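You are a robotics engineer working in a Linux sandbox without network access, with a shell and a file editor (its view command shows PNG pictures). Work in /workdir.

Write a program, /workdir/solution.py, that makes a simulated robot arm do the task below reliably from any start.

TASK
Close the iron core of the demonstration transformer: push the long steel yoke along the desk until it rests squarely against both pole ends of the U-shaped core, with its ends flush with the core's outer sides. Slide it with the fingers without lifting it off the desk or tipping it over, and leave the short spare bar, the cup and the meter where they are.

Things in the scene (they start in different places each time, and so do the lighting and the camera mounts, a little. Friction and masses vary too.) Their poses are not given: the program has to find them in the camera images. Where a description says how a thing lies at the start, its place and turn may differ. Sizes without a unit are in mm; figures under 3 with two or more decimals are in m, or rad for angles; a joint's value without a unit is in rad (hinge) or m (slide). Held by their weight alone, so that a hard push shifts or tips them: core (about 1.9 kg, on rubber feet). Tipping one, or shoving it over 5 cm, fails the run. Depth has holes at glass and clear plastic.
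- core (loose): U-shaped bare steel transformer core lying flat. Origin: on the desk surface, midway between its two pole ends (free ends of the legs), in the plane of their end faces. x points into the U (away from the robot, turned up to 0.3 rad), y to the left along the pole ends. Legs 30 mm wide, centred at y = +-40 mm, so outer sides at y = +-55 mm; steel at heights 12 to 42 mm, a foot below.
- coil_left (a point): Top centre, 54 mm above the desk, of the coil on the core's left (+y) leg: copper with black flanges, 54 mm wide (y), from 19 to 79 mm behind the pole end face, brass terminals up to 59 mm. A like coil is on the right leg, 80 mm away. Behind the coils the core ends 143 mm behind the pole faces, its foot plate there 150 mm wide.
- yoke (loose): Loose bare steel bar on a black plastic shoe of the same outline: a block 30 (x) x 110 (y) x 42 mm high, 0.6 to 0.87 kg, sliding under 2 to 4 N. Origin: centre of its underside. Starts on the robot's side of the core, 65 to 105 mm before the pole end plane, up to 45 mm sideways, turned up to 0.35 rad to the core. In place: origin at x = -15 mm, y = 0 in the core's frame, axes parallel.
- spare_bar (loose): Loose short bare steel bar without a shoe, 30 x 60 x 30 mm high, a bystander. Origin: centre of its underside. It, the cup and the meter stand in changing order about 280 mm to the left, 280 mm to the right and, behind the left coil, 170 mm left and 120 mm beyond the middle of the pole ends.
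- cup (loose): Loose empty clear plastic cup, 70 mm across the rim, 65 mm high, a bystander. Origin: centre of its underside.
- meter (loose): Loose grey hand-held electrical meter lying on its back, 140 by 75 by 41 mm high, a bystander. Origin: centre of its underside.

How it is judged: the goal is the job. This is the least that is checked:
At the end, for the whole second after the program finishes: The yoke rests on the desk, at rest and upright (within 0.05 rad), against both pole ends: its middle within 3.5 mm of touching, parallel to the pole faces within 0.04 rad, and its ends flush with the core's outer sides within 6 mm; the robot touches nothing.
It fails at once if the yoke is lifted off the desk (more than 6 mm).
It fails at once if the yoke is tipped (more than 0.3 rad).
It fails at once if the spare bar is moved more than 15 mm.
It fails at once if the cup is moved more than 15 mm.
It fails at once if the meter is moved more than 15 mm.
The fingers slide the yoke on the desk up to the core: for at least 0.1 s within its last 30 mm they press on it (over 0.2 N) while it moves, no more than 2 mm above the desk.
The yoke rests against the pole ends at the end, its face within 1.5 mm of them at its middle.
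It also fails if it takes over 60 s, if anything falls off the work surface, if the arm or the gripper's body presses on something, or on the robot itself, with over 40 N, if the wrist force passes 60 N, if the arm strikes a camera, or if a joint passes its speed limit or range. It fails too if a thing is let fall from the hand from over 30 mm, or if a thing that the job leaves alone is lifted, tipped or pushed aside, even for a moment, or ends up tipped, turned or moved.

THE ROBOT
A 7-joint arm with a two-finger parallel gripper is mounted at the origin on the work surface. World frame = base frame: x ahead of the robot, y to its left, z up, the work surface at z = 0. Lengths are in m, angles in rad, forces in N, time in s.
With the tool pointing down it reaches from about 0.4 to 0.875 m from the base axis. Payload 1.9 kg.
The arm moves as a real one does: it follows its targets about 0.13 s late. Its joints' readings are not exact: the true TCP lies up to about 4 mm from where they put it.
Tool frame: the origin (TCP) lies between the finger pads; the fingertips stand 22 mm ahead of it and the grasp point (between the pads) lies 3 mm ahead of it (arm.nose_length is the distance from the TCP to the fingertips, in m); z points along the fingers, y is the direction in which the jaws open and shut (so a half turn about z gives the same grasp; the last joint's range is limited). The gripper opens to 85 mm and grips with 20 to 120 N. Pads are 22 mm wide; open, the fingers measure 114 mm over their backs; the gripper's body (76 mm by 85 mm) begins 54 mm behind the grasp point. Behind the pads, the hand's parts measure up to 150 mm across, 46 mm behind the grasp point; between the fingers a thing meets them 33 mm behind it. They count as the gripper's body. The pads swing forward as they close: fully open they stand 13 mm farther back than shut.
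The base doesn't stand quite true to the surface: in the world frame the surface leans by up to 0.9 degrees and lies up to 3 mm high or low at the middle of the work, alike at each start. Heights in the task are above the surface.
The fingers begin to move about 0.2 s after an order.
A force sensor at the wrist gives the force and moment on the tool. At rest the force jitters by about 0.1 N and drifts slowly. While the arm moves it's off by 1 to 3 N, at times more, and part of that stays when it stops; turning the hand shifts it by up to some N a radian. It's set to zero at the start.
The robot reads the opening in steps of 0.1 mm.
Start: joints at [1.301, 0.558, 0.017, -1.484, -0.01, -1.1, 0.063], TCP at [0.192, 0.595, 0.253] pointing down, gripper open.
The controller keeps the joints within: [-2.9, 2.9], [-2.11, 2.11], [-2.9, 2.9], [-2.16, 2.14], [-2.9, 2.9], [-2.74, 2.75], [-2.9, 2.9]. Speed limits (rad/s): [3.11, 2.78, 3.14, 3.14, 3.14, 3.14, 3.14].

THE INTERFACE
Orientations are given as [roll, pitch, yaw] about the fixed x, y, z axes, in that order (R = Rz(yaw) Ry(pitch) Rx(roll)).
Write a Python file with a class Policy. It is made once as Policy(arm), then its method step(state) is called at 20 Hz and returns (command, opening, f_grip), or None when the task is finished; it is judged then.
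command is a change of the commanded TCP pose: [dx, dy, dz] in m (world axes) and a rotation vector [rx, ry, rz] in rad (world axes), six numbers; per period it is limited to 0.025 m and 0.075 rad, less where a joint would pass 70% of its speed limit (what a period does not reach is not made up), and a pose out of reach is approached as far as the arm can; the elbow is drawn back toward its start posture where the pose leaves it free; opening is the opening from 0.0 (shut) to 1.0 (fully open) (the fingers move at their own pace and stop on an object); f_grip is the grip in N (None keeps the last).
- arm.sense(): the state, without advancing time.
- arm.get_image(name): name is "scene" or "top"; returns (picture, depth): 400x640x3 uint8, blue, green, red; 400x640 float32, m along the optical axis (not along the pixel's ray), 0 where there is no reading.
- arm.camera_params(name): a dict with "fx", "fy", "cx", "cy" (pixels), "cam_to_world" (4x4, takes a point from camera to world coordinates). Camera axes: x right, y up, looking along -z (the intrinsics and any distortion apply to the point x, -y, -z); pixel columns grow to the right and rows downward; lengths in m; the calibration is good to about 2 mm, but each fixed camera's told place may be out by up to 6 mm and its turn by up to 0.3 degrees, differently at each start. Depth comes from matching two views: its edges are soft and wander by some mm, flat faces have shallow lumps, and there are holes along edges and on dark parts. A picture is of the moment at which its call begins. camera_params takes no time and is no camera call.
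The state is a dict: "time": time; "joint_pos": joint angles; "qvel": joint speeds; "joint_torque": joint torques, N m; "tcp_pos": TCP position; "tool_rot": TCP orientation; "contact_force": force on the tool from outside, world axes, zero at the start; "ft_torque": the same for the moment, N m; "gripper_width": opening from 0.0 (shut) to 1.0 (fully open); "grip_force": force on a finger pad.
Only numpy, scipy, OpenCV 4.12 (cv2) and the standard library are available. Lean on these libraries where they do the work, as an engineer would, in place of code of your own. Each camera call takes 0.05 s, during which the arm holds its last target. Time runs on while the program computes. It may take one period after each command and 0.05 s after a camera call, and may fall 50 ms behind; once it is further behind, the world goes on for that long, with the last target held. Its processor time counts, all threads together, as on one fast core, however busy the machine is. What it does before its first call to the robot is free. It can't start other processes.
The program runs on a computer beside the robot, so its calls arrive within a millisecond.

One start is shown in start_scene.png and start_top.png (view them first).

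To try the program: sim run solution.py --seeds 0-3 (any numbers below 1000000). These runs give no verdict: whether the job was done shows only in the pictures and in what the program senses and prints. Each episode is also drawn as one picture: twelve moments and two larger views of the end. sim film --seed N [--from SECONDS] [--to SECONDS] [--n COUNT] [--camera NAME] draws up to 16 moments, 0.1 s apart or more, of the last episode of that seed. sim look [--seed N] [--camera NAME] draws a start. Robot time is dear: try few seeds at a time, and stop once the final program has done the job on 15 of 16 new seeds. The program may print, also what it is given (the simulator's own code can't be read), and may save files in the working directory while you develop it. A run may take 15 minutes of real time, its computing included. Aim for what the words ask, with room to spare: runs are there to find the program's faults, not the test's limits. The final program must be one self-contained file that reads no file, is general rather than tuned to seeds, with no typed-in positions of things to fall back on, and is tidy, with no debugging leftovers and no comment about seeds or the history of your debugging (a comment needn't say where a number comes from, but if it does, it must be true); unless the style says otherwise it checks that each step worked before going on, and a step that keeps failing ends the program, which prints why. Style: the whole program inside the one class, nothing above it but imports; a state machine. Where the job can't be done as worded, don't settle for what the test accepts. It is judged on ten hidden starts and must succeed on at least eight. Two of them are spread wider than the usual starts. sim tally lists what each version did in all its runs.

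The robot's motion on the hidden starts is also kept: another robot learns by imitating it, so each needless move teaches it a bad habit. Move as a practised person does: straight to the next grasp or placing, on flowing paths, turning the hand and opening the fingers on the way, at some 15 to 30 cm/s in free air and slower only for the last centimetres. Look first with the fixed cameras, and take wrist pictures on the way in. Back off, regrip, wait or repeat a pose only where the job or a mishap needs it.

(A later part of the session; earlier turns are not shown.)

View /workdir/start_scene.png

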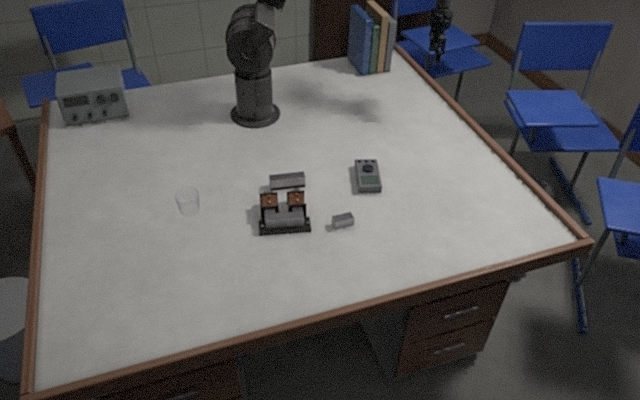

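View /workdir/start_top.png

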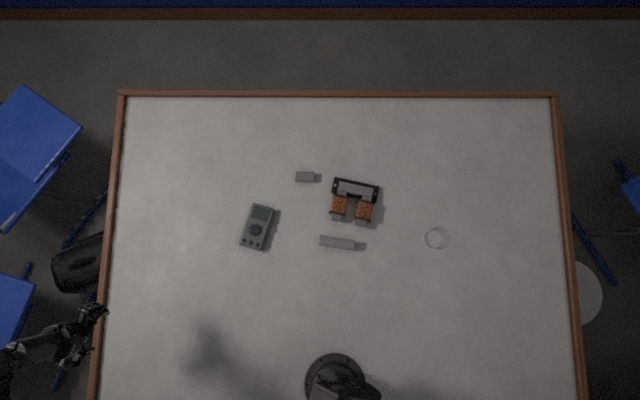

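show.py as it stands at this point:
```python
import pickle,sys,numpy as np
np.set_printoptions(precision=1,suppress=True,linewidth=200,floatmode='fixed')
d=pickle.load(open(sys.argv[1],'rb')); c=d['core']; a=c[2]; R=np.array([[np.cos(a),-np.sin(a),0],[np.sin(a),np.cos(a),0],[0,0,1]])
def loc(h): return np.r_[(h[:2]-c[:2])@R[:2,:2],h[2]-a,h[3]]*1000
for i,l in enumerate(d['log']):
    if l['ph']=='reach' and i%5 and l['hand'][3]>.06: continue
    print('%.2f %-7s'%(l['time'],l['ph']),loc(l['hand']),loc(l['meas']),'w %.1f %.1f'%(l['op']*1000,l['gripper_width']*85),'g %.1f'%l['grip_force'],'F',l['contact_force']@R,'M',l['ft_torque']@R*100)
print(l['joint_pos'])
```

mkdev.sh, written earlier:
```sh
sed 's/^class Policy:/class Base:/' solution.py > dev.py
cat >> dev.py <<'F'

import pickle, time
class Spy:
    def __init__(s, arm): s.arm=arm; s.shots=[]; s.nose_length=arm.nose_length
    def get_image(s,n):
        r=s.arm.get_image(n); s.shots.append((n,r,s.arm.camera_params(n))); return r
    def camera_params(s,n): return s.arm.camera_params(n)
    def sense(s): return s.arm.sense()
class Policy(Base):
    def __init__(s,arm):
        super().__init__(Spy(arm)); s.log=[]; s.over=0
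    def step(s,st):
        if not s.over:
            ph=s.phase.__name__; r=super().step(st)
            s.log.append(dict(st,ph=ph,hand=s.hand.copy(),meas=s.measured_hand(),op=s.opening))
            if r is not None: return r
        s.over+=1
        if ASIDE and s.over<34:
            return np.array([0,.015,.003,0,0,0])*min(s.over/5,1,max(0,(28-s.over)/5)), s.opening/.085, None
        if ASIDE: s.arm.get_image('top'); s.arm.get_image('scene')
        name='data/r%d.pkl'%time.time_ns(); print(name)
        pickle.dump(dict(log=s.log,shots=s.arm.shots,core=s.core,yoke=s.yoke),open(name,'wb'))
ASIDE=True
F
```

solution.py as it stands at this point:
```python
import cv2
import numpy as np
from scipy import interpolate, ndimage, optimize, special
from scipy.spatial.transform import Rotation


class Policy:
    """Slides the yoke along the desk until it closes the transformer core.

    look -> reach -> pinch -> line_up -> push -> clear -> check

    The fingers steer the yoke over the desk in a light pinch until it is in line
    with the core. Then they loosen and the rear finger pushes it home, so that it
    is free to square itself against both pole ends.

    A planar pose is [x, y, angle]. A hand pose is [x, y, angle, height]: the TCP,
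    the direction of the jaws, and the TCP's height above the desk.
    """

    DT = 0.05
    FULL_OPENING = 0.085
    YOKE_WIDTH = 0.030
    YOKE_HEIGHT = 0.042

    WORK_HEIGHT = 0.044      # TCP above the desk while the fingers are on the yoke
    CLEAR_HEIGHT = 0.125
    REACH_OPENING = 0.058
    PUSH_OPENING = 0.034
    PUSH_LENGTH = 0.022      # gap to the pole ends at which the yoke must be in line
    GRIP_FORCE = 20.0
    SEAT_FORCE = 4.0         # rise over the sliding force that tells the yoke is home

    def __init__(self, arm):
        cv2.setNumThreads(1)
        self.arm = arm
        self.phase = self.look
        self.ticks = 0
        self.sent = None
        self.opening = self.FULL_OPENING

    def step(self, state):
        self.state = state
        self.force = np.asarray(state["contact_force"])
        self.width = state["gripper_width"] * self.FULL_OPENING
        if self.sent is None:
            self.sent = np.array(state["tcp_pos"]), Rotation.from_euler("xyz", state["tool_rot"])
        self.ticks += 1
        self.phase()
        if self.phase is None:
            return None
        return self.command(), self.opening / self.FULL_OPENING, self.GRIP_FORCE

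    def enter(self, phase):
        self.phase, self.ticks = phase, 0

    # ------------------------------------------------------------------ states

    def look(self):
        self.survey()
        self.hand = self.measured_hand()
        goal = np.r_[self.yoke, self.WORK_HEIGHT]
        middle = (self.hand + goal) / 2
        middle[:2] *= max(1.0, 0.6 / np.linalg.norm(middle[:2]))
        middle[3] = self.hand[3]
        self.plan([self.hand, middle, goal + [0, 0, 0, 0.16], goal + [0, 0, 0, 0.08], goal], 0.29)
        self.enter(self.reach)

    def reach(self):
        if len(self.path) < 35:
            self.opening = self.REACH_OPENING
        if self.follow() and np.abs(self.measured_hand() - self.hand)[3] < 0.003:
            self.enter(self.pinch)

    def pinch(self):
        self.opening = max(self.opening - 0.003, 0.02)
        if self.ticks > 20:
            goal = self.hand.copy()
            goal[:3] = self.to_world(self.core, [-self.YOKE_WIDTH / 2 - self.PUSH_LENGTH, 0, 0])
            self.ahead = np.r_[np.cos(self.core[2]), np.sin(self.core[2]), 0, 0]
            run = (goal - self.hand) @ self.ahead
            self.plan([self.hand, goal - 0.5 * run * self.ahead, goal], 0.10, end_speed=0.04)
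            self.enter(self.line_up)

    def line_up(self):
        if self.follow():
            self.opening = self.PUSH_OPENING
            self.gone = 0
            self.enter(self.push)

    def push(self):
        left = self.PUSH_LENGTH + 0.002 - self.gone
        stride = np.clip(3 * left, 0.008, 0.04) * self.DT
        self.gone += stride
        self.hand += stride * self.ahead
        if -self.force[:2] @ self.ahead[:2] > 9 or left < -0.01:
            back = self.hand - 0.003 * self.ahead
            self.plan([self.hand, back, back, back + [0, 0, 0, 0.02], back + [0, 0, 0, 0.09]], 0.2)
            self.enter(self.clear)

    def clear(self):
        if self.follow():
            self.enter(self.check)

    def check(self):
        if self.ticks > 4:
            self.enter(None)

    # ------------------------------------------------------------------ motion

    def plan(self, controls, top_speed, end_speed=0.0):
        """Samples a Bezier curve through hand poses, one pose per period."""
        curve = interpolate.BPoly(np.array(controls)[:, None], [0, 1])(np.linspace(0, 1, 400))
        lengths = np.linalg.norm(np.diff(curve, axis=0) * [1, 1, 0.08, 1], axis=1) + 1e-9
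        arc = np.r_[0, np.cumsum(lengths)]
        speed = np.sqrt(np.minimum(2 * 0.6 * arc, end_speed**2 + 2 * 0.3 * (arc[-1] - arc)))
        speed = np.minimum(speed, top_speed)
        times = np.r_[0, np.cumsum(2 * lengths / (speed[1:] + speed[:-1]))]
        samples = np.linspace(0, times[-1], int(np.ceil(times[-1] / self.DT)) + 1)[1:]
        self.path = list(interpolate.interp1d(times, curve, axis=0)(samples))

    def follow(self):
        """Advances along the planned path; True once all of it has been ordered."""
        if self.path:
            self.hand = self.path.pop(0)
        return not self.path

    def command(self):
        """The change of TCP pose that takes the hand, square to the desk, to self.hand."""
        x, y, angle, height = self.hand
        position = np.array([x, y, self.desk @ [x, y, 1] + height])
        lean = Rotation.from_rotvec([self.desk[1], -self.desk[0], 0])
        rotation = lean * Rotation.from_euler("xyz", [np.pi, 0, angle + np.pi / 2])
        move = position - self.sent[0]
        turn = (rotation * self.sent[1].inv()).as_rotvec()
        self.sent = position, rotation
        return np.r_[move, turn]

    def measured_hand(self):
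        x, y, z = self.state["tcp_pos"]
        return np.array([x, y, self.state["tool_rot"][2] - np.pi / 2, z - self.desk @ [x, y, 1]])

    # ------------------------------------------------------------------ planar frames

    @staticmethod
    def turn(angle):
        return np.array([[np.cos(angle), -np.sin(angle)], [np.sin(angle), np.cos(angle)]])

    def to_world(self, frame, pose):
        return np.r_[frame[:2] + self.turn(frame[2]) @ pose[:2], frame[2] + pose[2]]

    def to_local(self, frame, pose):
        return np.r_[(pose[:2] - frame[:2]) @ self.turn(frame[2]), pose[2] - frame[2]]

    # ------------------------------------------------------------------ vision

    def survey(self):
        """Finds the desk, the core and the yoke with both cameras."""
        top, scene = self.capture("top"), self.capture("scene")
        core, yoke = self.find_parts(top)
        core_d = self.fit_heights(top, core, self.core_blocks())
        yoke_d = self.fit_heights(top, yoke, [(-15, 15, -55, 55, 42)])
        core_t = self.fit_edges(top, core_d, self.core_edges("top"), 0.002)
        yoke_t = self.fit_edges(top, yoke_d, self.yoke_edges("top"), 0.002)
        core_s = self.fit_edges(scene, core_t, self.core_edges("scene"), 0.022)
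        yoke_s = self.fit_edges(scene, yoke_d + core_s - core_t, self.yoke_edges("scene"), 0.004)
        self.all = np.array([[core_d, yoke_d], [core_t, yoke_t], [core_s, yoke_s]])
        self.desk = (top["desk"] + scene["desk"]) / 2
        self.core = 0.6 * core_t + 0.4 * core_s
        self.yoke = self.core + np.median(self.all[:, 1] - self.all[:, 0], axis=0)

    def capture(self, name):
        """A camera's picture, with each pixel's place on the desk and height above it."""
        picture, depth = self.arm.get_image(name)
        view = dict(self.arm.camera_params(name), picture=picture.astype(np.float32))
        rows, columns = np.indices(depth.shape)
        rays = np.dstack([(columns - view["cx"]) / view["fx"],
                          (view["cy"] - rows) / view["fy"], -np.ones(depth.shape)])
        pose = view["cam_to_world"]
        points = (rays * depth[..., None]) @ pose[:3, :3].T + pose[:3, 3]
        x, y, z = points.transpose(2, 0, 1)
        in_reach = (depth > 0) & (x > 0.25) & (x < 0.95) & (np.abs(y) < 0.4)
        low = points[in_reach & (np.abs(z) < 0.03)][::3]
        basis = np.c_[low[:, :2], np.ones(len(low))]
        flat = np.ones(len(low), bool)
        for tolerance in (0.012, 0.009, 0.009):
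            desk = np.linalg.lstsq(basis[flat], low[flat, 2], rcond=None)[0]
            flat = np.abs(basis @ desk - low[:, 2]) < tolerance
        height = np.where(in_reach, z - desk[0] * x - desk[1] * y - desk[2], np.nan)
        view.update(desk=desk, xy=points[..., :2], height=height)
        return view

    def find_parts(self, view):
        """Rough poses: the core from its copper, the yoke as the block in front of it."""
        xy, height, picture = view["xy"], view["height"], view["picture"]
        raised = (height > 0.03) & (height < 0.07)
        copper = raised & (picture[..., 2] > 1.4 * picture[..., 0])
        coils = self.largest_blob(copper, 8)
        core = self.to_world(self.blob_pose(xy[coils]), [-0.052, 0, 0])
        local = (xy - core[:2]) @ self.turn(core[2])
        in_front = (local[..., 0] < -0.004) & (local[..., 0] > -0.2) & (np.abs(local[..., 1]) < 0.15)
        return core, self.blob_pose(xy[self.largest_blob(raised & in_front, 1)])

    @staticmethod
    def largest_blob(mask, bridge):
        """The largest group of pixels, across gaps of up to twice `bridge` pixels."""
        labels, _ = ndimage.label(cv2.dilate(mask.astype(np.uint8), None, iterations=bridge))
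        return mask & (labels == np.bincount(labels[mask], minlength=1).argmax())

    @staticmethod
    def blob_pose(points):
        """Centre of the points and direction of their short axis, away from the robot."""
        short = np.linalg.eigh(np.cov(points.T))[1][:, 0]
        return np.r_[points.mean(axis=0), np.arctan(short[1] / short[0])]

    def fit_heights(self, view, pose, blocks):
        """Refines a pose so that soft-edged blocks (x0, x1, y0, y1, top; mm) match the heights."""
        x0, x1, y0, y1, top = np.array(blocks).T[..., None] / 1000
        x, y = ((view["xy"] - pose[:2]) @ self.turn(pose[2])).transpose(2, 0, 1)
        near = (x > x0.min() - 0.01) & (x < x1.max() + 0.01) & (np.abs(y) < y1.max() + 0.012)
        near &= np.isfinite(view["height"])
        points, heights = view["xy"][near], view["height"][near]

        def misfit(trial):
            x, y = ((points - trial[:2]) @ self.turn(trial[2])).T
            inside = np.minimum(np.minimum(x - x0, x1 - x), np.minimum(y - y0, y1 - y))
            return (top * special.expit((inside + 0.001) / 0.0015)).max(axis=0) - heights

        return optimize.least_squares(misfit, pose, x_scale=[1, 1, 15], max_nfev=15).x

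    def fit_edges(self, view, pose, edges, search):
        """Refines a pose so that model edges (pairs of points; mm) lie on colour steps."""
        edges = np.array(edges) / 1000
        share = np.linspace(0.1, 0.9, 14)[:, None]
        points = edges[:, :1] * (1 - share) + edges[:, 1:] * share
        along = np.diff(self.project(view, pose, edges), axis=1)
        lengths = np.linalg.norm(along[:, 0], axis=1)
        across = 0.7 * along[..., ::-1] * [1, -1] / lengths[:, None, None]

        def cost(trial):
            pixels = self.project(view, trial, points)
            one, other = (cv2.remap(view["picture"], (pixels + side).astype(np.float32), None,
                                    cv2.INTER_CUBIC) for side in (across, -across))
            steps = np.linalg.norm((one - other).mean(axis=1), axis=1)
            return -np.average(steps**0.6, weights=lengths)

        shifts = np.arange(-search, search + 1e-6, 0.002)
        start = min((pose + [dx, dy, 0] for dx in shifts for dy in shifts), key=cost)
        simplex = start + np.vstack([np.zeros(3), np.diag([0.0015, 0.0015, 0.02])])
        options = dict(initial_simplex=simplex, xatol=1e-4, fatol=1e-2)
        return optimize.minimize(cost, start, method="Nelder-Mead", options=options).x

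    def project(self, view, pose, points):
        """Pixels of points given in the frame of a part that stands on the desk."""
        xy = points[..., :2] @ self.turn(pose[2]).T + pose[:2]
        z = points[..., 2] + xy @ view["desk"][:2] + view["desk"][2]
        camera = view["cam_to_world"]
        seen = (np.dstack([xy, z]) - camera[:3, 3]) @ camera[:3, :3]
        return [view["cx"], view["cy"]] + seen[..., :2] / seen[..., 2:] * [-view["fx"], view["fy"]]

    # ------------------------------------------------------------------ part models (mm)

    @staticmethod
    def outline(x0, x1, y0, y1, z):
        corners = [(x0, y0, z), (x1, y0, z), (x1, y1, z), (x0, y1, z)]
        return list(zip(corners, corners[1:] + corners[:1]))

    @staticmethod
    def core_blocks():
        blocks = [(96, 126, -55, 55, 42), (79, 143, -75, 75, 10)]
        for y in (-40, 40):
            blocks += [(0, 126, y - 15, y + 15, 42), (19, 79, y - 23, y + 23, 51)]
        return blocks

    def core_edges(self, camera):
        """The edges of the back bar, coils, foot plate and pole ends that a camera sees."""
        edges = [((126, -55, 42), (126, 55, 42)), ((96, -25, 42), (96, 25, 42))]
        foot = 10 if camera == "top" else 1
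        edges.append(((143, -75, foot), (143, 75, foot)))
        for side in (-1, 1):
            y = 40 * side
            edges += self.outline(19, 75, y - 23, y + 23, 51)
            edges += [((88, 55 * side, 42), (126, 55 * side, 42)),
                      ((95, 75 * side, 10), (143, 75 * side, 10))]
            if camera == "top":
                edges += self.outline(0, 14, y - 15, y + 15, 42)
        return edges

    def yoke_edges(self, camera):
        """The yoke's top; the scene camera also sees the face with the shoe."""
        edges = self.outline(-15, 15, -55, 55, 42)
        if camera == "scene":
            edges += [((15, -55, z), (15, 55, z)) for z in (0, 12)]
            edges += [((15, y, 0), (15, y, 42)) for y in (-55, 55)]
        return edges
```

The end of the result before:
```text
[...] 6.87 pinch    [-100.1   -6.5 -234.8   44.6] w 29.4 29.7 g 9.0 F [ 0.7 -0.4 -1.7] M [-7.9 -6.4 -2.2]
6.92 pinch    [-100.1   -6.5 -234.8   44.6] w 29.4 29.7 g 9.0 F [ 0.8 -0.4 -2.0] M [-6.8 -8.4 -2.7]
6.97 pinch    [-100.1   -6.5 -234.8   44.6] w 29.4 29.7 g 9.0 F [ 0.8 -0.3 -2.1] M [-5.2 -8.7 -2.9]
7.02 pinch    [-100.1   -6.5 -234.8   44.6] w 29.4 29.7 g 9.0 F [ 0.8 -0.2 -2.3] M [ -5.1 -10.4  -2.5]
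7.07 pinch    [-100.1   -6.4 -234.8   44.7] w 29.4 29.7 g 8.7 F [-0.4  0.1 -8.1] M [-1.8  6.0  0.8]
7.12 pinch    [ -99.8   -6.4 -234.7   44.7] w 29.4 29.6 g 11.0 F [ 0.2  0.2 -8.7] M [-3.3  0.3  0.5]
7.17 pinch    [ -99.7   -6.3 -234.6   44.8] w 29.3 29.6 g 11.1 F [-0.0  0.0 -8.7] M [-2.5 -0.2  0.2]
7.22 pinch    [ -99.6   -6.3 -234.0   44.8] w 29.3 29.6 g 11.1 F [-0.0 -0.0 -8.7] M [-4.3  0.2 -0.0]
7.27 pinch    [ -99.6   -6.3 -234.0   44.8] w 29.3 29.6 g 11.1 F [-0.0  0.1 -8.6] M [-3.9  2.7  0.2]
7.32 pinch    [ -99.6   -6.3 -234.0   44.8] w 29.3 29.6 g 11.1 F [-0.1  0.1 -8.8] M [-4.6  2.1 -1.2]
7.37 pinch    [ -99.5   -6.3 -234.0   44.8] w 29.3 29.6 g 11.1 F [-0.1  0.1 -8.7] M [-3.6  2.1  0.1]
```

```bash
cd /workdir; python3 - <<'E'
s=open('solution.py').read()
a=s.index('class Policy:'); b=s.index('    # ------------------------------------------------------------------ motion')
s=s[:a]+'''class Policy:
    """Slides the yoke along the desk until it closes the transformer core.

    look -> reach -> pinch -> line_up -> push -> let_go -> rise -> check

    The fingers steer the yoke over the desk in a light pinch until it is in line
    with the core. Then they loosen and the rear finger pushes it home, so that it
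    is free to square itself against both pole ends. A step that fails leads through
    `withdraw` back to `look`.

    A planar pose is [x, y, angle]. A hand pose is [x, y, angle, height]: the TCP,
    the direction of the jaws, and the TCP's height above the desk.
    """

    DT = 0.05
    MAX_FAILURES = 3
    UP = np.array([0.0, 0.0, 0.0, 1.0])

    YOKE_WIDTH = 0.030
    SEATED = np.array([-0.015, 0.0, 0.0])         # the yoke's goal in the core's frame
    TOLERANCE = np.array([0.005, 0.005, 0.06])    # on that goal, as the cameras can tell it

    FULL_OPENING = 0.085
    REACH_OPENING = 0.058
    PINCH_OPENING = 0.0298    # about 3 N a pad: steers the yoke but lets it slip up and down
    PUSH_OPENING = 0.033
    CLEAR_OPENING = 0.0365    # the front finger still fits between the yoke and the coils
    GRIP_LIMIT = 20.0

    WORK_HEIGHT = 0.045
    RISE = 0.085
    PUSH_LENGTH = 0.024       # gap to the pole ends at which the yoke must be in line
    TRAVEL_SPEED = 0.28
    SLIDE_SPEED = 0.07
    PUSH_SPEED = 0.035
    CREEP_SPEED = 0.008
    SEAT_PAD_FORCE = 2.4      # the reading is half of what a single pushing finger bears
    BUMP_FORCE = 15.0

    def __init__(self, arm):
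        cv2.setNumThreads(1)
        self.arm = arm
        self.enter(self.look)
        self.failures = 0
        self.opening = self.FULL_OPENING
        self.desk = np.zeros(3)            # the desk is z = desk @ [x, y, 1]
        self.camera_error = np.zeros(3)    # where things are seen, less where they are felt
        self.sent = None

    def step(self, state):
        self.state = state
        self.width = state["gripper_width"] * self.FULL_OPENING
        if self.sent is None:
            self.sent = np.array(state["tcp_pos"]), Rotation.from_euler("xyz", state["tool_rot"])
            self.lookout = self.hand = self.measured_hand()
        self.ticks += 1
        self.phase()
        if self.phase is None:
            return None
        return self.command(), self.opening / self.FULL_OPENING, self.GRIP_LIMIT

    def enter(self, phase):
        self.phase, self.ticks = phase, 0

    def fail(self, reason):
        """Frees the fingers and heads back to where the arm hides nothing from the cameras."""
        self.failures += 1
        print(f"{self.phase.__name__} failed: {reason}")
        self.opening = max(self.width, self.CLEAR_OPENING)
        self.enter(self.withdraw)

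    def finish(self, message):
        print(message)
        self.enter(None)

    # ------------------------------------------------------------------ states

    def look(self):
        """Locates the parts and plans one sweep that comes down astride the yoke."""
        try:
            self.survey()
        except LookupError as error:
            if self.ticks >= self.MAX_FAILURES:
                self.finish(f"Giving up: {error}.")
            return
        offset = self.to_local(self.core, self.yoke) - self.SEATED
        if np.all(np.abs(offset) < self.TOLERANCE) and self.failures:
            return self.finish("The core is closed.")
        if self.failures >= self.MAX_FAILURES:
            return self.finish(f"Giving up: the yoke is not in place after {self.failures} tries.")
        self.straddle = np.clip(self.CLEAR_OPENING - offset[0], self.CLEAR_OPENING, self.REACH_OPENING)
        goal = np.r_[self.yoke - self.camera_error, self.WORK_HEIGHT]
        self.plan([self.hand, self.midway(self.hand, goal), goal + 0.16 * self.UP,
                   goal + 0.08 * self.UP, goal], self.TRAVEL_SPEED)
        self.tare()
        self.enter(self.reach)

    def reach(self):
        if len(self.path) * self.DT < 1.8:
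            self.opening = self.straddle
        if np.linalg.norm(self.force()) > self.BUMP_FORCE:
            self.fail("the fingers met something on the way")
        elif self.follow():
            self.felt = False
            self.enter(self.pinch)

    def pinch(self):
        """Closes gently. Which pad touches first, and when, tells the cameras' error."""
        self.opening = max(self.opening - 0.003, self.PINCH_OPENING)
        if np.linalg.norm(self.force()) > self.BUMP_FORCE:
            return self.fail("the fingers met something beside the yoke")
        if not self.felt:
            if self.state["grip_force"] < 0.2:
                self.tare()
            else:
                self.felt = True
                jaws = self.heading(self.hand[2])[:3]
                off_centre = max(self.width - self.YOKE_WIDTH, 0.0) / 2
                self.camera_error -= np.sign(self.force()[:2] @ jaws[:2]) * off_centre * jaws
        if self.width < self.YOKE_WIDTH + 0.0004 and self.state["grip_force"] > 1.0:
            self.plan_line_up()
        elif self.ticks * self.DT > 1.5:
            self.fail("the yoke is not between the fingers")

    def plan_line_up(self):
        """Plans a curve that ends in line with the core, heading for the pole ends."""
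        self.target = self.core - self.camera_error
        self.ahead = self.heading(self.target[2])
        self.hand[3] = self.measured_hand()[3]
        goal = np.r_[self.to_world(self.target, self.SEATED - [self.PUSH_LENGTH, 0, 0]), self.hand[3]]
        run = max((goal - self.hand) @ self.ahead, 0.01)
        self.plan([self.hand, goal - 0.5 * run * self.ahead, goal], self.SLIDE_SPEED, self.PUSH_SPEED)
        self.enter(self.line_up)

    def line_up(self):
        """Slides the pinched yoke, giving way so as neither to bear on it nor to lift it."""
        force = self.force()
        if np.linalg.norm(force) > 2 * self.BUMP_FORCE:
            return self.fail("the yoke does not slide freely")
        excess = force[2] - np.clip(force[2], -2.0, 3.0)
        height = self.hand[3] + np.clip(2.5e-5 * excess, -0.0001, 0.0004)
        done = self.follow()
        self.hand[3] = height
        if done:
            self.opening = self.PUSH_OPENING
            self.gaps = []
            self.enter(self.push)

    def push(self):
        """Pushes with the rear finger until the hand stalls under a rising force."""
        self.gaps.append(self.gap(self.measured_hand()))
        stalled = len(self.gaps) > 8 and self.gaps[-3] - self.gaps[-1] < 0.0003
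        pressing = self.state["grip_force"] > self.SEAT_PAD_FORCE
        blocked = -self.force()[:2] @ self.ahead[:2] > self.BUMP_FORCE
        if blocked or (stalled and pressing):
            if self.gaps[-1] > 0.007:
                return self.fail("the yoke stopped short of the pole ends")
            self.ease_off()
            self.enter(self.let_go)
        elif self.gaps[-1] < -0.010 or self.ticks * self.DT > 5.0:
            self.fail("the pole ends were not felt")
        else:
            speed = np.clip(4.0 * self.gap(self.hand), self.CREEP_SPEED, self.PUSH_SPEED)
            self.hand = self.hand + speed * self.DT * self.ahead

    def gap(self, hand):
        """Expected gap between the pole ends and a yoke that the rear finger pushes."""
        slack = (self.PUSH_OPENING - self.YOKE_WIDTH) / 2
        return self.SEATED[0] + slack - self.to_local(self.target, hand)[0]

    def ease_off(self):
        """Takes the load off the rear finger and centres the opened jaws on the yoke."""
        self.hand = self.measured_hand() - 0.002 * self.ahead
        self.opening = self.CLEAR_OPENING

    def let_go(self):
        if self.state["grip_force"] < 0.2:
            self.plan([self.hand, self.hand + self.RISE * self.UP], self.TRAVEL_SPEED)
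            self.enter(self.rise)
        elif self.ticks * self.DT > 1.5:
            self.fail("the fingers still touch the yoke")

    def rise(self):
        if self.follow():
            self.enter(self.check)

    def check(self):
        """Confirms the result with the scene camera, which sees in under the hand."""
        if self.hand[3] - self.measured_hand()[3] > 0.003 and self.ticks * self.DT < 1.0:
            return
        offset = self.seen_offset()
        if np.all(np.abs(offset) < self.TOLERANCE):
            self.finish("The core is closed.")
        else:
            self.fail(f"the yoke seems out of place by {np.round(offset, 3)}")

    def withdraw(self):
        if self.ticks == 1:
            self.hand = self.measured_hand()
        elif self.ticks == 6:
            here = self.hand
            self.plan([here, here + 0.08 * self.UP, here + 0.16 * self.UP,
                       self.midway(self.lookout, here), self.lookout], self.TRAVEL_SPEED)
        elif self.ticks > 6 and self.follow():
            self.enter(self.look)

'''+s[b:]
s=s.replace('''    def follow(self):''','''    @staticmethod
    def midway(high, low):
        """A control point, level with `high`, that keeps a sweep away from the robot's base."""
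        middle = (high + low) / 2
        middle[:2] *= max(1.0, 0.6 / np.linalg.norm(middle[:2]))
        middle[3] = high[3]
        return middle

    def follow(self):''')
s=s.replace("[1, 1, 0.08, 1]","[1, 1, 0.12, 1]")
s=s.replace('''    # ------------------------------------------------------------------ planar frames
''','''    def tare(self):
        self.free_force = np.array(self.state["contact_force"])

    def force(self):
        return self.state["contact_force"] - self.free_force

    # ------------------------------------------------------------------ planar frames

    @staticmethod
    def heading(angle):
        return np.array([np.cos(angle), np.sin(angle), 0.0, 0.0])
''')
a=s.index('    def survey'); b=s.index('    def capture')
s=s[:a]+'''    def survey(self):
        """Finds the desk, the core and the yoke.

        Each camera's own offset drops out of the yoke's pose relative to the core. That
        is measured three ways, and the median outvotes a fit that a shadow has misled.
        """
        top, scene = self.capture("top"), self.capture("scene")
        core, yoke = self.find_parts(top)
        core_depth = self.fit_heights(top, core, self.core_blocks())
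        yoke_depth = self.fit_heights(top, yoke, [(-15, 15, -55, 55, 42)])
        core_top = self.fit_edges(top, core_depth, self.core_edges("top"), 0.002)
        yoke_top = self.fit_edges(top, yoke_depth, self.yoke_edges("top"), 0.002)
        core_scene = self.fit_edges(scene, core_top, self.core_edges("scene"), 0.024)
        yoke_scene = self.fit_edges(scene, yoke_depth + core_scene - core_top,
                                    self.yoke_edges("scene"), 0.004)
        cores = np.array([core_depth, core_top, core_scene])
        yokes = np.array([yoke_depth, yoke_top, yoke_scene])
        self.all = np.stack([cores, yokes], 1)
        between = np.median(yokes - cores, axis=0)
        if np.sort(np.linalg.norm((yokes - cores - between)[:, :2], axis=1))[1] > 0.008:
            raise LookupError("the views disagree on where the yoke is")
        self.core = np.r_[0.6 * core_top[:2] + 0.4 * core_scene[:2], np.median(cores[:, 2])]
        self.yoke = np.r_[self.core[:2] + between[:2], np.median(yokes[:, 2])]
        self.core_in_scene = core_scene
        self.desk = (top["desk"] + scene["desk"]) / 2

    def seen_offset(self):
        """How far the scene camera sees the top of the yoke from its goal."""
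        scene = self.capture("scene")
        core = self.fit_edges(scene, self.core_in_scene, self.core_edges("scene"), 0.004)
        yoke = self.fit_edges(scene, self.to_world(core, self.SEATED), self.yoke_edges("top"), 0.008)
        return self.to_local(core, yoke) - self.SEATED

'''+s[b:]
s=s.replace("self.largest_blob(copper, 8)",'self.largest_blob(copper, 8, "core")').replace("raised & in_front, 1)",'raised & in_front, 1, "yoke")')
s=s.replace("def largest_blob(mask, bridge):","def largest_blob(mask, bridge, name):").replace('''        return mask & (labels == np.bincount(labels[mask], minlength=1).argmax())
''','''        blob = mask & (labels == np.bincount(labels[mask], minlength=1).argmax())
        if blob.sum() < 120:
            raise LookupError(f"the {name} is not to be seen")
        return blob
''')
s=s.replace("""        offset = self.to_local(self.core, self.yoke) - self.SEATED
""","""        self.hand = self.measured_hand()
        offset = self.to_local(self.core, self.yoke) - self.SEATED
""")
open('solution.py','w').write(s)
E
sed -i 's/core=s.core,/core=s.core,err=s.camera_error,/' mkdev.sh
cat > fin.py <<'E'
import pickle,sys,glob,numpy as np,cv2
from solution import Policy
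np.set_printoptions(precision=1,suppress=True,linewidth=200,floatmode='fixed')
class A:
    def __init__(s,shots): s.d={n:(r,p) for n,r,p in shots}
    def get_image(s,n): return s.d[n][0]
    def camera_params(s,n): return s.d[n][1]
out=[]
for f in sorted(glob.glob('data/r*'))[-int(sys.argv[1]):]:
    d=pickle.load(open(f,'rb')); S=d['shots']; L=d['log']; p=Policy(A(S[:2])); p.survey(); c0=p.all[1,0]
    D=(p.all[:,1]-p.all[:,0])[:,:2]@p.turn(p.core[2])*1000
    print(f[-10:],'start',p.to_local(p.core,p.yoke)*1000,'ys',D[:,1],'err',d['err'][:2]*1000,'T',round(L[-1]['time'],1))
    F0=[l for l in L if l['ph']=='pinch'][4]['contact_force']
    for ph in('line_up','push','rise'):
        X=[l for l in L if l['ph']==ph]
        if X: F=np.array([l['contact_force']-F0 for l in X]); z=[l['meas'][3]*1000 for l in X]; print('    %s Fz %.1f..%.1f Fxy %.1f g %.1f z %.1f..%.1f'%(ph,F[:,2].min(),F[:,2].max(),np.hypot(*F.T[:2]).max(),max(l['grip_force'] for l in X),min(z),max(z)),end='')
    X=[l for l in L if l['ph']=='push']
    if X: print('\n    stop',p.to_local(d['core']-d['err'],X[-1]['meas'])*1000,end='')
    p.arm=A(S[:3]); print(' check',p.seen_offset()*1000,end='')
    if len(S)>=5:
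        p.arm=A(S[-2:]); top=p.capture('top'); c=p.fit_edges(top,c0,p.core_edges('top'),.004); g=p.to_world(c,p.SEATED)
        both=lambda q:p.fit_heights(top,q,[(-15,15,-55,55,42)])
        y=p.fit_edges(top,g,p.yoke_edges('top'),.004)
        print(' top',(p.to_local(c,y)-p.SEATED)*1000,'coremoved',p.to_local(c0,c)*1000,end='')
        gx,gy=np.meshgrid(np.linspace(.135,-.055,380),np.linspace(.085,-.085,340),indexing='ij')
        uv=p.project(top,c,np.dstack([gx,gy,gx*0+.042])).astype('f4'); I=cv2.remap(top['picture'],uv,None,cv2.INTER_CUBIC); I=np.clip(I*220/np.percentile(I,85),0,255).astype('u1')
        I[::6,[60,280]]=(0,0,255); I[330,::6]=(0,0,255); out.append(I)
    print()
if out:
    while len(out)%4: out.append(out[0]*0)
    cv2.imwrite('a.png',np.vstack([np.hstack(out[i:i+4]) for i in range(0,len(out),4)]))
E
sh mkdev.sh; sim run dev.py --seeds 2; python3 show.py $(ls data/r*|tail -1) | grep -v reach; python3 fin.py 1
```

```text
seed 2: ran (11.01 s, 0.11 s of it while the program computed)
  peaks (forces smoothed over 0.04 s; joint_speed as a share of its limit): {'wrist_N': 10.58, 'joint_speed': 0.17}
  printed:
    The core is closed.
    data/r1799218809862047411.pkl
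seed 2 drawn, picture: /workdir/pics/film_10_2.png
1 run
0.00 look    [-534.8  470.5  -68.9  243.5] [-534.8  470.5  -68.9  243.5] w 85.0 85.0 g 0.0 F [0.0 0.0 0.0] M [-0.0  0.6 -0.3]
3.61 pinch   [ -78.8   20.8 -283.9   45.0] [ -78.6   20.4 -284.8   49.4] w 55.0 58.0 g 0.0 F [-0.0 -0.5 -0.0] M [-1.0  0.2 -0.5]
3.66 pinch   [ -78.8   20.8 -283.9   45.0] [ -78.7   20.6 -284.6   47.8] w 52.0 58.0 g 0.0 F [-0.1 -0.5 -0.2] M [-1.5  0.8 -0.0]
3.71 pinch   [ -78.8   20.8 -283.9   45.0] [ -78.7   20.8 -284.4   46.9] w 49.0 58.0 g 0.0 F [-0.0 -0.4 -0.0] M [-0.3  0.7  0.0]
3.76 pinch   [ -78.8   20.8 -283.9   45.0] [ -78.7   21.0 -284.2   46.6] w 46.0 58.0 g 0.0 F [-0.2 -0.4  0.0] M [ 0.5 -0.2 -0.7]
3.81 pinch   [ -78.8   20.8 -283.9   45.0] [ -78.6   21.1 -284.1   46.5] w 43.0 58.0 g 0.0 F [-0.1 -0.2  0.2] M [-0.2 -0.1 -1.0]
3.86 pinch   [ -78.8   20.8 -283.9   45.0] [ -78.6   21.3 -284.1   46.4] w 40.0 55.1 g 0.0 F [-0.0 -0.5  0.3] M [-0.1  0.0 -0.7]
3.91 pinch   [ -78.8   20.8 -283.9   45.0] [ -78.7   21.3 -284.0   46.4] w 37.0 52.2 g 0.0 F [-0.1 -0.3  0.2] M [-0.3 -0.7  0.4]
3.96 pinch   [ -78.8   20.8 -283.9   45.0] [ -78.8   21.4 -284.0   46.3] w 34.0 49.1 g 0.0 F [-0.1 -0.4  0.2] M [-0.2 -0.4 -0.1]
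4.01 pinch   [ -78.8   20.8 -283.9   45.0] [ -78.8   21.5 -284.7   46.2] w 31.0 46.1 g 0.0 F [ 0.2 -0.2  0.1] M [-0.4 -0.4 -0.8]
4.06 pinch   [ -78.8   20.8 -283.9   45.0] [ -78.9   21.6 -285.4   46.2] w 29.8 43.2 g 0.0 F [ 0.2 -0.4  0.1] M [-1.2  0.4 -0.8]
4.11 pinch   [ -78.8   20.8 -283.9   45.0] [ -78.9   21.6 -286.0   46.1] w 29.8 40.2 g 0.0 F [ 0.0 -0.3  0.3] M [-0.4  0.3  0.2]
4.16 pinch   [ -78.8   20.8 -283.9   45.0] [ -79.1   21.7 -286.6   46.0] w 29.8 37.2 g 0.6 F [-0.7 -0.2  1.8] M [-0.3 21.4  0.4]
4.21 pinch   [ -78.8   20.8 -283.9   45.0] [ -79.3   21.7 -286.8   45.9] w 29.8 34.2 g 0.0 F [-1.1 -0.9  0.0] M [-6.5  6.2 -1.5]
4.26 pinch   [ -78.8   20.8 -283.9   45.0] [ -79.4   21.8 -287.4   45.8] w 29.8 31.2 g 0.0 F [-0.4 -1.0  0.1] M [-5.9  4.2  0.4]
4.31 pinch   [ -78.8   20.8 -283.9   45.8] [ -79.3   21.9 -288.1   45.8] w 29.8 29.9 g 3.4 F [0.1 1.0 3.4] M [29.8  0.7 -2.9]
4.36 line_up [ -78.5   20.4 -279.1   45.9] [ -79.2   21.8 -287.5   45.9] w 29.8 29.9 g 4.0 F [-1.7  1.9  4.4] M [43.0 40.2 -3.5]
4.41 line_up [ -77.6   19.4 -264.8   45.9] [ -79.2   21.8 -286.3   45.9] w 29.8 29.9 g 4.3 F [-2.4  1.4  5.0] M [32.9 52.5 -4.0]
4.46 line_up [ -76.1   17.9 -243.0   46.0] [ -79.0   21.6 -284.8   45.8] w 29.8 29.9 g 4.1 F [-2.2  2.5  5.5] M [47.9 48.0 -4.2]
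4.51 line_up [ -74.6   16.4 -220.8   46.2] [ -78.6   21.3 -279.9   45.8] w 29.8 29.9 g 4.9 F [-2.9  3.3 10.2] M [64.4 53.2 -8.4]
4.56 line_up [ -72.9   14.9 -198.9   46.3] [ -78.0   20.5 -267.5   45.6] w 29.8 29.9 g 5.0 F [-2.0  3.6 10.3] M [68.1 44.6 -8.5]
4.61 line_up [ -71.2   13.3 -177.2   46.5] [ -77.1   19.4 -250.8   45.4] w 29.8 29.9 g 4.6 F [-1.8  2.9  9.8] M [66.5 42.9 -8.4]
4.66 line_up [ -69.4   11.9 -155.9   46.6] [ -76.1   18.0 -231.7   45.0] w 29.8 29.9 g 4.0 F [-1.8  3.1  8.4] M [62.6 40.4 -8.3]
4.71 line_up [ -67.5   10.4 -134.9   46.7] [ -74.9   16.4 -211.5   44.7] w 29.8 29.9 g 3.4 F [-1.4  2.4  7.2] M [56.9 35.4 -5.1]
4.76 line_up [ -65.6    9.0 -114.5   46.8] [ -73.6   14.6 -190.9   44.4] w 29.8 29.9 g 3.2 F [-1.3  3.0  6.2] M [56.1 34.1 -6.2]
4.81 line_up [-63.5   7.6 -94.7  46.8] [ -72.4   12.8 -170.1   44.1] w 29.8 29.9 g 3.0 F [-0.3  3.5  5.3] M [57.8 20.5 -5.7]
4.86 line_up [-61.2   6.3 -75.6  46.9] [ -71.6   10.9 -149.4   43.8] w 29.8 29.8 g 2.5 F [-0.3  2.7  4.2] M [52.9 17.8 -5.5]
4.91 line_up [-58.9   5.0 -57.6  46.9] [ -70.9    9.0 -129.1   43.5] w 29.8 29.8 g 2.1 F [-0.6  2.1  3.3] M [48.4 14.0 -4.3]
4.96 line_up [-56.3   3.9 -41.0  46.9] [ -70.2    7.0 -109.3   43.3] w 29.8 29.8 g 1.8 F [-1.3  1.9  2.3] M [41.7 14.0 -4.0]
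5.01 line_up [-53.5   2.8 -26.1  46.8] [-68.9   5.4 -90.2  43.3] w 29.8 29.8 g 1.4 F [-1.5  0.3 -3.4] M [10.3 21.8 -1.6]
5.06 line_up [-50.5   2.0 -13.8  46.8] [-66.6   3.9 -72.1  43.7] w 29.8 29.8 g 1.4 F [-1.6  0.1 -3.3] M [ 6.4 20.6 -0.6]
5.11 line_up [-47.3   1.4  -5.1  46.7] [-63.8   2.8 -55.1  44.4] w 29.8 29.8 g 1.4 F [-1.2 -0.4 -3.6] M [ 3.0 22.6 -1.0]
5.16 line_up [-44.6   1.1  -0.9  46.7] [-60.4   1.9 -39.2  45.4] w 29.8 29.8 g 1.4 F [-1.9 -0.5 -2.8] M [-1.2 27.4 -1.2]
5.21 line_up [-42.5   1.0   0.0  46.7] [-56.1   1.4 -25.8  46.2] w 33.0 29.8 g 1.7 F [-1.1 -0.5 -4.1] M [-1.9 19.0 -0.5]
5.26 push    [-40.7   1.0   0.0  46.7] [-51.7   1.1 -15.9  46.8] w 33.0 29.8 g 2.2 F [-0.1  0.1 -4.3] M [-1.0  9.8 -0.7]
5.31 push    [-39.0   1.0   0.0  46.7] [-48.0   0.9  -9.6  47.0] w 33.0 29.8 g 2.5 F [-0.2  0.3 -5.9] M [-1.9  6.1  0.2]
5.36 push    [-37.2   1.0   0.0  46.7] [-45.2   0.8  -5.9  47.0] w 33.0 29.8 g 2.9 F [-1.2  0.2 -1.9] M [ 0.4 26.4  0.7]
5.41 push    [-35.5   1.0   0.0  46.7] [-43.0   0.7  -3.8  47.0] w 33.0 29.8 g 2.9 F [-2.4  0.3 -0.2] M [-1.4 37.0 -0.2]
5.46 push    [-33.7   1.0   0.0  46.7] [-40.7   0.8  -2.3  47.1] w 33.0 32.8 g 0.4 F [-2.1 -0.5 -1.3] M [-3.5 21.5 -0.1]
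5.51 push    [-32.0   1.0   0.0  46.7] [-38.8   0.9  -1.5  47.2] w 33.0 33.0 g 0.9 F [-2.2 -0.3 -1.5] M [-3.4 29.7 -1.1]
5.56 push    [-30.2   1.0   0.0  46.7] [-36.9   1.1  -0.9  47.3] w 33.0 33.0 g 0.7 F [-2.1  0.0 -1.3] M [-3.8 25.8 -0.9]
5.61 push    [-28.5   1.0   0.0  46.7] [-35.0   1.2  -0.5  47.4] w 33.0 33.0 g 0.8 F [-1.8  0.0 -1.6] M [-2.6 26.1  0.5]
5.66 push    [-26.7   1.0   0.0  46.7] [-33.1   1.3  -0.3  47.4] w 33.0 33.0 g 0.8 F [-1.6 -0.1 -1.7] M [-2.1 26.7  0.3]
5.71 push    [-25.0   1.0   0.0  46.7] [-31.2   1.3  -0.2  47.5] w 33.0 33.0 g 0.8 F [-1.1 -0.1 -1.5] M [ 0.3 27.1 -0.5]
5.76 push    [-23.4   1.0   0.0  46.7] [-29.3   1.3  -0.2  47.5] w 33.0 33.0 g 0.8 F [-1.2 -0.2 -1.4] M [-0.7 24.6 -0.4]
5.81 push    [-22.1   1.0   0.0  46.7] [-27.5   1.3  -0.3  47.5] w 33.0 33.0 g 0.7 F [-1.5  0.1 -1.8] M [-0.9 26.2  0.6]
5.86 push    [-21.1   1.0   0.0  46.7] [-25.8   1.2  -0.3  47.5] w 33.0 33.0 g 0.7 F [-1.5 -0.5 -1.6] M [ 1.1 26.1 -0.1]
5.91 push    [-20.2   1.0   0.0  46.7] [-24.1   1.1  -0.4  47.5] w 33.0 33.0 g 0.7 F [-1.3 -0.2 -1.3] M [-0.6 26.2  0.3]
5.96 push    [-19.6   1.0   0.0  46.7] [-22.7   1.1  -0.4  47.5] w 33.0 33.0 g 0.8 F [-1.9  0.1 -0.9] M [ 0.2 28.6  0.0]
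6.01 push    [-19.1   1.0   0.0  46.7] [-21.6   1.1  -0.4  47.5] w 33.0 33.0 g 0.9 F [-1.9 -0.1 -0.4] M [-1.4 32.6  0.2]
6.06 push    [-18.6   1.0   0.0  46.7] [-20.7   1.2  -0.2  47.5] w 33.0 33.0 g 0.9 F [-1.9 -0.3 -0.4] M [-3.9 31.3  1.8]
6.11 push    [-18.2   1.0   0.0  46.7] [-19.9   1.3   0.1  47.5] w 33.0 33.0 g 0.8 F [-1.6 -0.2 -1.1] M [-5.2 30.3  0.4]
6.16 push    [-17.8   1.0   0.0  46.7] [-19.3   1.4   0.5  47.5] w 33.0 33.0 g 0.8 F [-1.5 -0.2 -1.3] M [-7.6 26.5  0.9]
6.21 push    [-17.4   1.0   0.0  46.7] [-18.8   1.5   0.9  47.5] w 33.0 33.0 g 0.7 F [-1.5 -0.4 -1.5] M [-7.0 26.8 -0.1]
6.26 push    [-17.0   1.0   0.0  46.7] [-18.3   1.6   1.4  47.5] w 33.0 33.0 g 0.7 F [-1.2 -0.7 -1.5] M [-8.6 25.0  0.8]
6.31 push    [-16.6   1.0   0.0  46.7] [-17.9   1.8   1.9  47.5] w 33.0 33.0 g 0.7 F [-1.3 -0.5 -1.8] M [-9.2 25.2 -0.8]
6.36 push    [-16.2   1.0   0.0  46.7] [-17.5   1.9   2.4  47.5] w 33.0 33.0 g 0.7 F [-1.4 -0.6 -1.8] M [-10.8  24.9  -0.6]
6.41 push    [-15.8   1.0   0.0  46.7] [-17.1   2.0   2.9  47.5] w 33.0 33.0 g 0.7 F [-1.4 -0.7 -1.6] M [-10.1  26.9   1.1]
6.46 push    [-15.4   1.0   0.0  46.7] [-16.7   2.2   3.3  47.5] w 33.0 33.0 g 0.8 F [-1.6 -0.6 -1.2] M [-10.1  27.8   0.4]
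6.51 push    [-15.0   1.0   0.0  46.7] [-16.3   2.2   3.7  47.5] w 33.0 33.0 g 0.9 F [-1.8 -1.1 -0.9] M [-19.2  32.2   1.2]
6.56 push    [-14.6   1.0   0.0  46.7] [-16.0   2.3   4.2  47.5] w 33.0 33.0 g 1.2 F [-2.2 -1.2 -0.0] M [-19.6  46.6   3.0]
6.61 push    [-14.2   1.0   0.0  46.7] [-15.9   2.3   4.5  47.5] w 33.0 33.0 g 2.1 F [-4.2 -1.3  2.0] M [-21.1  82.9   3.9]
6.66 push    [-17.9   2.3   4.9  47.4] [-15.9   2.3   4.9  47.4] w 36.5 33.1 g 3.1 F [-6.2 -1.6  4.7] M [-24.0 123.8   4.0]
6.71 let_go  [-17.9   2.3   4.9  47.4] [-15.8   2.3   5.4  47.4] w 36.5 33.1 g 3.5 F [-6.8 -1.6  6.6] M [-24.1 143.0   5.5]
6.76 let_go  [-17.9   2.3   4.9  47.4] [-15.9   2.4   6.1  47.4] w 36.5 33.1 g 3.3 F [-6.4 -1.1  6.1] M [-17.8 133.0   3.1]
6.81 let_go  [-17.9   2.3   4.9  47.4] [-15.9   2.4   6.8  47.4] w 36.5 33.1 g 3.3 F [-6.3 -0.9  6.0] M [-12.6 132.0   2.0]
6.86 let_go  [-17.9   2.3   4.9  47.4] [-15.9   2.4   7.3  47.4] w 36.5 33.1 g 3.3 F [-6.4 -0.6  5.8] M [ -8.4 131.0   1.9]
6.91 let_go  [-17.9   2.3   4.9  47.4] [-15.7   2.4   7.9  47.4] w 36.5 36.3 g 0.0 F [0.8 0.3 0.2] M [ 2.4 -7.0 -0.8]
6.96 rise    [-17.9   2.3   4.9  48.1] [-15.6   2.4   8.3  47.4] w 36.5 36.4 g 0.0 F [-0.3  0.2 -0.1] M [ 0.2  3.4 -0.8]
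7.01 rise    [-17.9   2.3   4.9  50.3] [-15.2   2.1   7.1  47.5] w 36.5 36.6 g 0.0 F [ 0.4 -0.1  0.1] M [-1.0 -1.7  0.0]
7.06 rise    [-17.9   2.3   4.9  53.8] [-15.2   1.6   4.8  47.6] w 36.5 36.6 g 0.0 F [ 0.0 -0.1  0.0] M [-1.7  0.2 -0.2]
7.11 rise    [-17.9   2.3   4.9  58.7] [-15.1   1.0   3.4  47.8] w 36.5 36.6 g 0.0 F [ 0.0 -0.4 -0.3] M [-4.2  1.8  0.4]
7.16 rise    [-17.9   2.3   4.9  65.1] [-14.7   1.2   3.0  49.1] w 36.5 36.6 g 0.0 F [ 0.4 -0.2 -0.4] M [-2.3 -0.9 -0.2]
7.21 rise    [-17.9   2.3   4.9  72.9] [-15.1   1.5   3.3  51.9] w 36.5 36.6 g 0.0 F [ 0.3  0.1 -0.5] M [-1.3 -2.0 -0.7]
7.26 rise    [-17.9   2.3   4.9  81.6] [-16.3   1.6   3.7  56.3] w 36.5 36.6 g 0.0 F [ 0.0 -0.3 -0.4] M [-0.1 -0.8  0.6]
7.31 rise    [-17.9   2.3   4.9  89.7] [-17.5   1.7   4.2  62.1] w 36.5 36.6 g 0.0 F [ 0.2 -0.1 -0.3] M [-1.4 -0.9 -0.4]
7.36 rise    [-17.9   2.3   4.9  97.1] [-18.9   1.6   4.6  69.3] w 36.5 36.6 g 0.0 F [-0.1  0.4 -0.1] M [-0.9 -0.7  0.7]
7.41 rise    [-17.9   2.3   4.9 103.8] [-20.4   1.3   5.0  77.2] w 36.5 36.6 g 0.0 F [ 0.2 -0.5 -0.2] M [-0.8 -0.5  0.8]
7.46 rise    [-17.9   2.3   4.9 109.8] [-21.1   1.3   5.3  85.5] w 36.5 36.6 g 0.0 F [-0.3 -0.5 -0.2] M [-1.1  5.4  0.1]
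7.51 rise    [-17.9   2.3   4.9 115.1] [-20.3   1.6   5.7  94.0] w 36.5 36.6 g 0.0 F [ 0.6 -0.0 -0.2] M [0.1 0.8 0.4]
7.56 rise    [-17.9   2.3   4.9 119.7] [-19.2   2.0   6.1 101.8] w 36.5 36.6 g 0.0 F [0.6 0.0 0.6] M [-0.4 -1.5 -0.9]
7.61 rise    [-17.9   2.3   4.9 123.6] [-18.5   2.3   6.3 108.6] w 36.5 36.6 g 0.0 F [ 0.6 -0.2  1.2] M [-1.2  0.5  0.2]
7.66 rise    [-17.9   2.3   4.9 126.8] [-18.2   2.5   6.6 114.2] w 36.5 36.6 g 0.0 F [ 0.7 -0.1  0.4] M [-0.1  0.5 -0.6]
7.71 rise    [-17.9   2.3   4.9 129.3] [-18.1   2.6   6.7 118.9] w 36.5 36.6 g 0.0 F [ 0.1 -0.3 -0.2] M [-0.5  1.6  0.6]
7.76 rise    [-17.9   2.3   4.9 131.0] [-18.1   2.6   6.8 122.9] w 36.5 36.6 g 0.0 F [-0.5 -0.1 -0.1] M [-0.9 -0.6  0.2]
7.81 rise    [-17.9   2.3   4.9 132.1] [-18.0   2.6   6.9 126.1] w 36.5 36.6 g 0.0 F [-0.4 -0.3  0.2] M [-0.7 -0.9 -0.2]
7.86 rise    [-17.9   2.3   4.9 132.4] [-18.0   2.6   6.3 128.7] w 36.5 36.6 g 0.0 F [-0.4 -0.3  0.2] M [0.2 0.1 0.2]
7.91 check   [-17.9   2.3   4.9 132.4] [-17.9   2.6   6.1 130.7] w 36.5 36.6 g 0.0 F [-0.2 -0.4  0.2] M [ 0.0 -0.6  0.6]
[ 0.1  0.6 -0.0 -1.7  0.0 -0.8 -1.3]
047411.pkl start [ -78.8   20.8 -283.9] ys [19.8 20.8 23.0] err [ 3.1 -1.8] T 7.9
    line_up Fz -4.3..10.1 Fxy 4.6 g 5.0 z 43.3..46.2    push Fz -6.1..4.5 Fxy 6.2 g 3.1 z 46.8..47.5    rise Fz -0.7..1.0 Fxy 0.8 g 0.0 z 47.4..128.7
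    stop [-12.4   1.3   4.9] check [ 4.9  3.2 -1.3] top [ -0.6   1.2 -11.0] coremoved [-0.3 -0.2  2.4]
```

View /workdir/a.png

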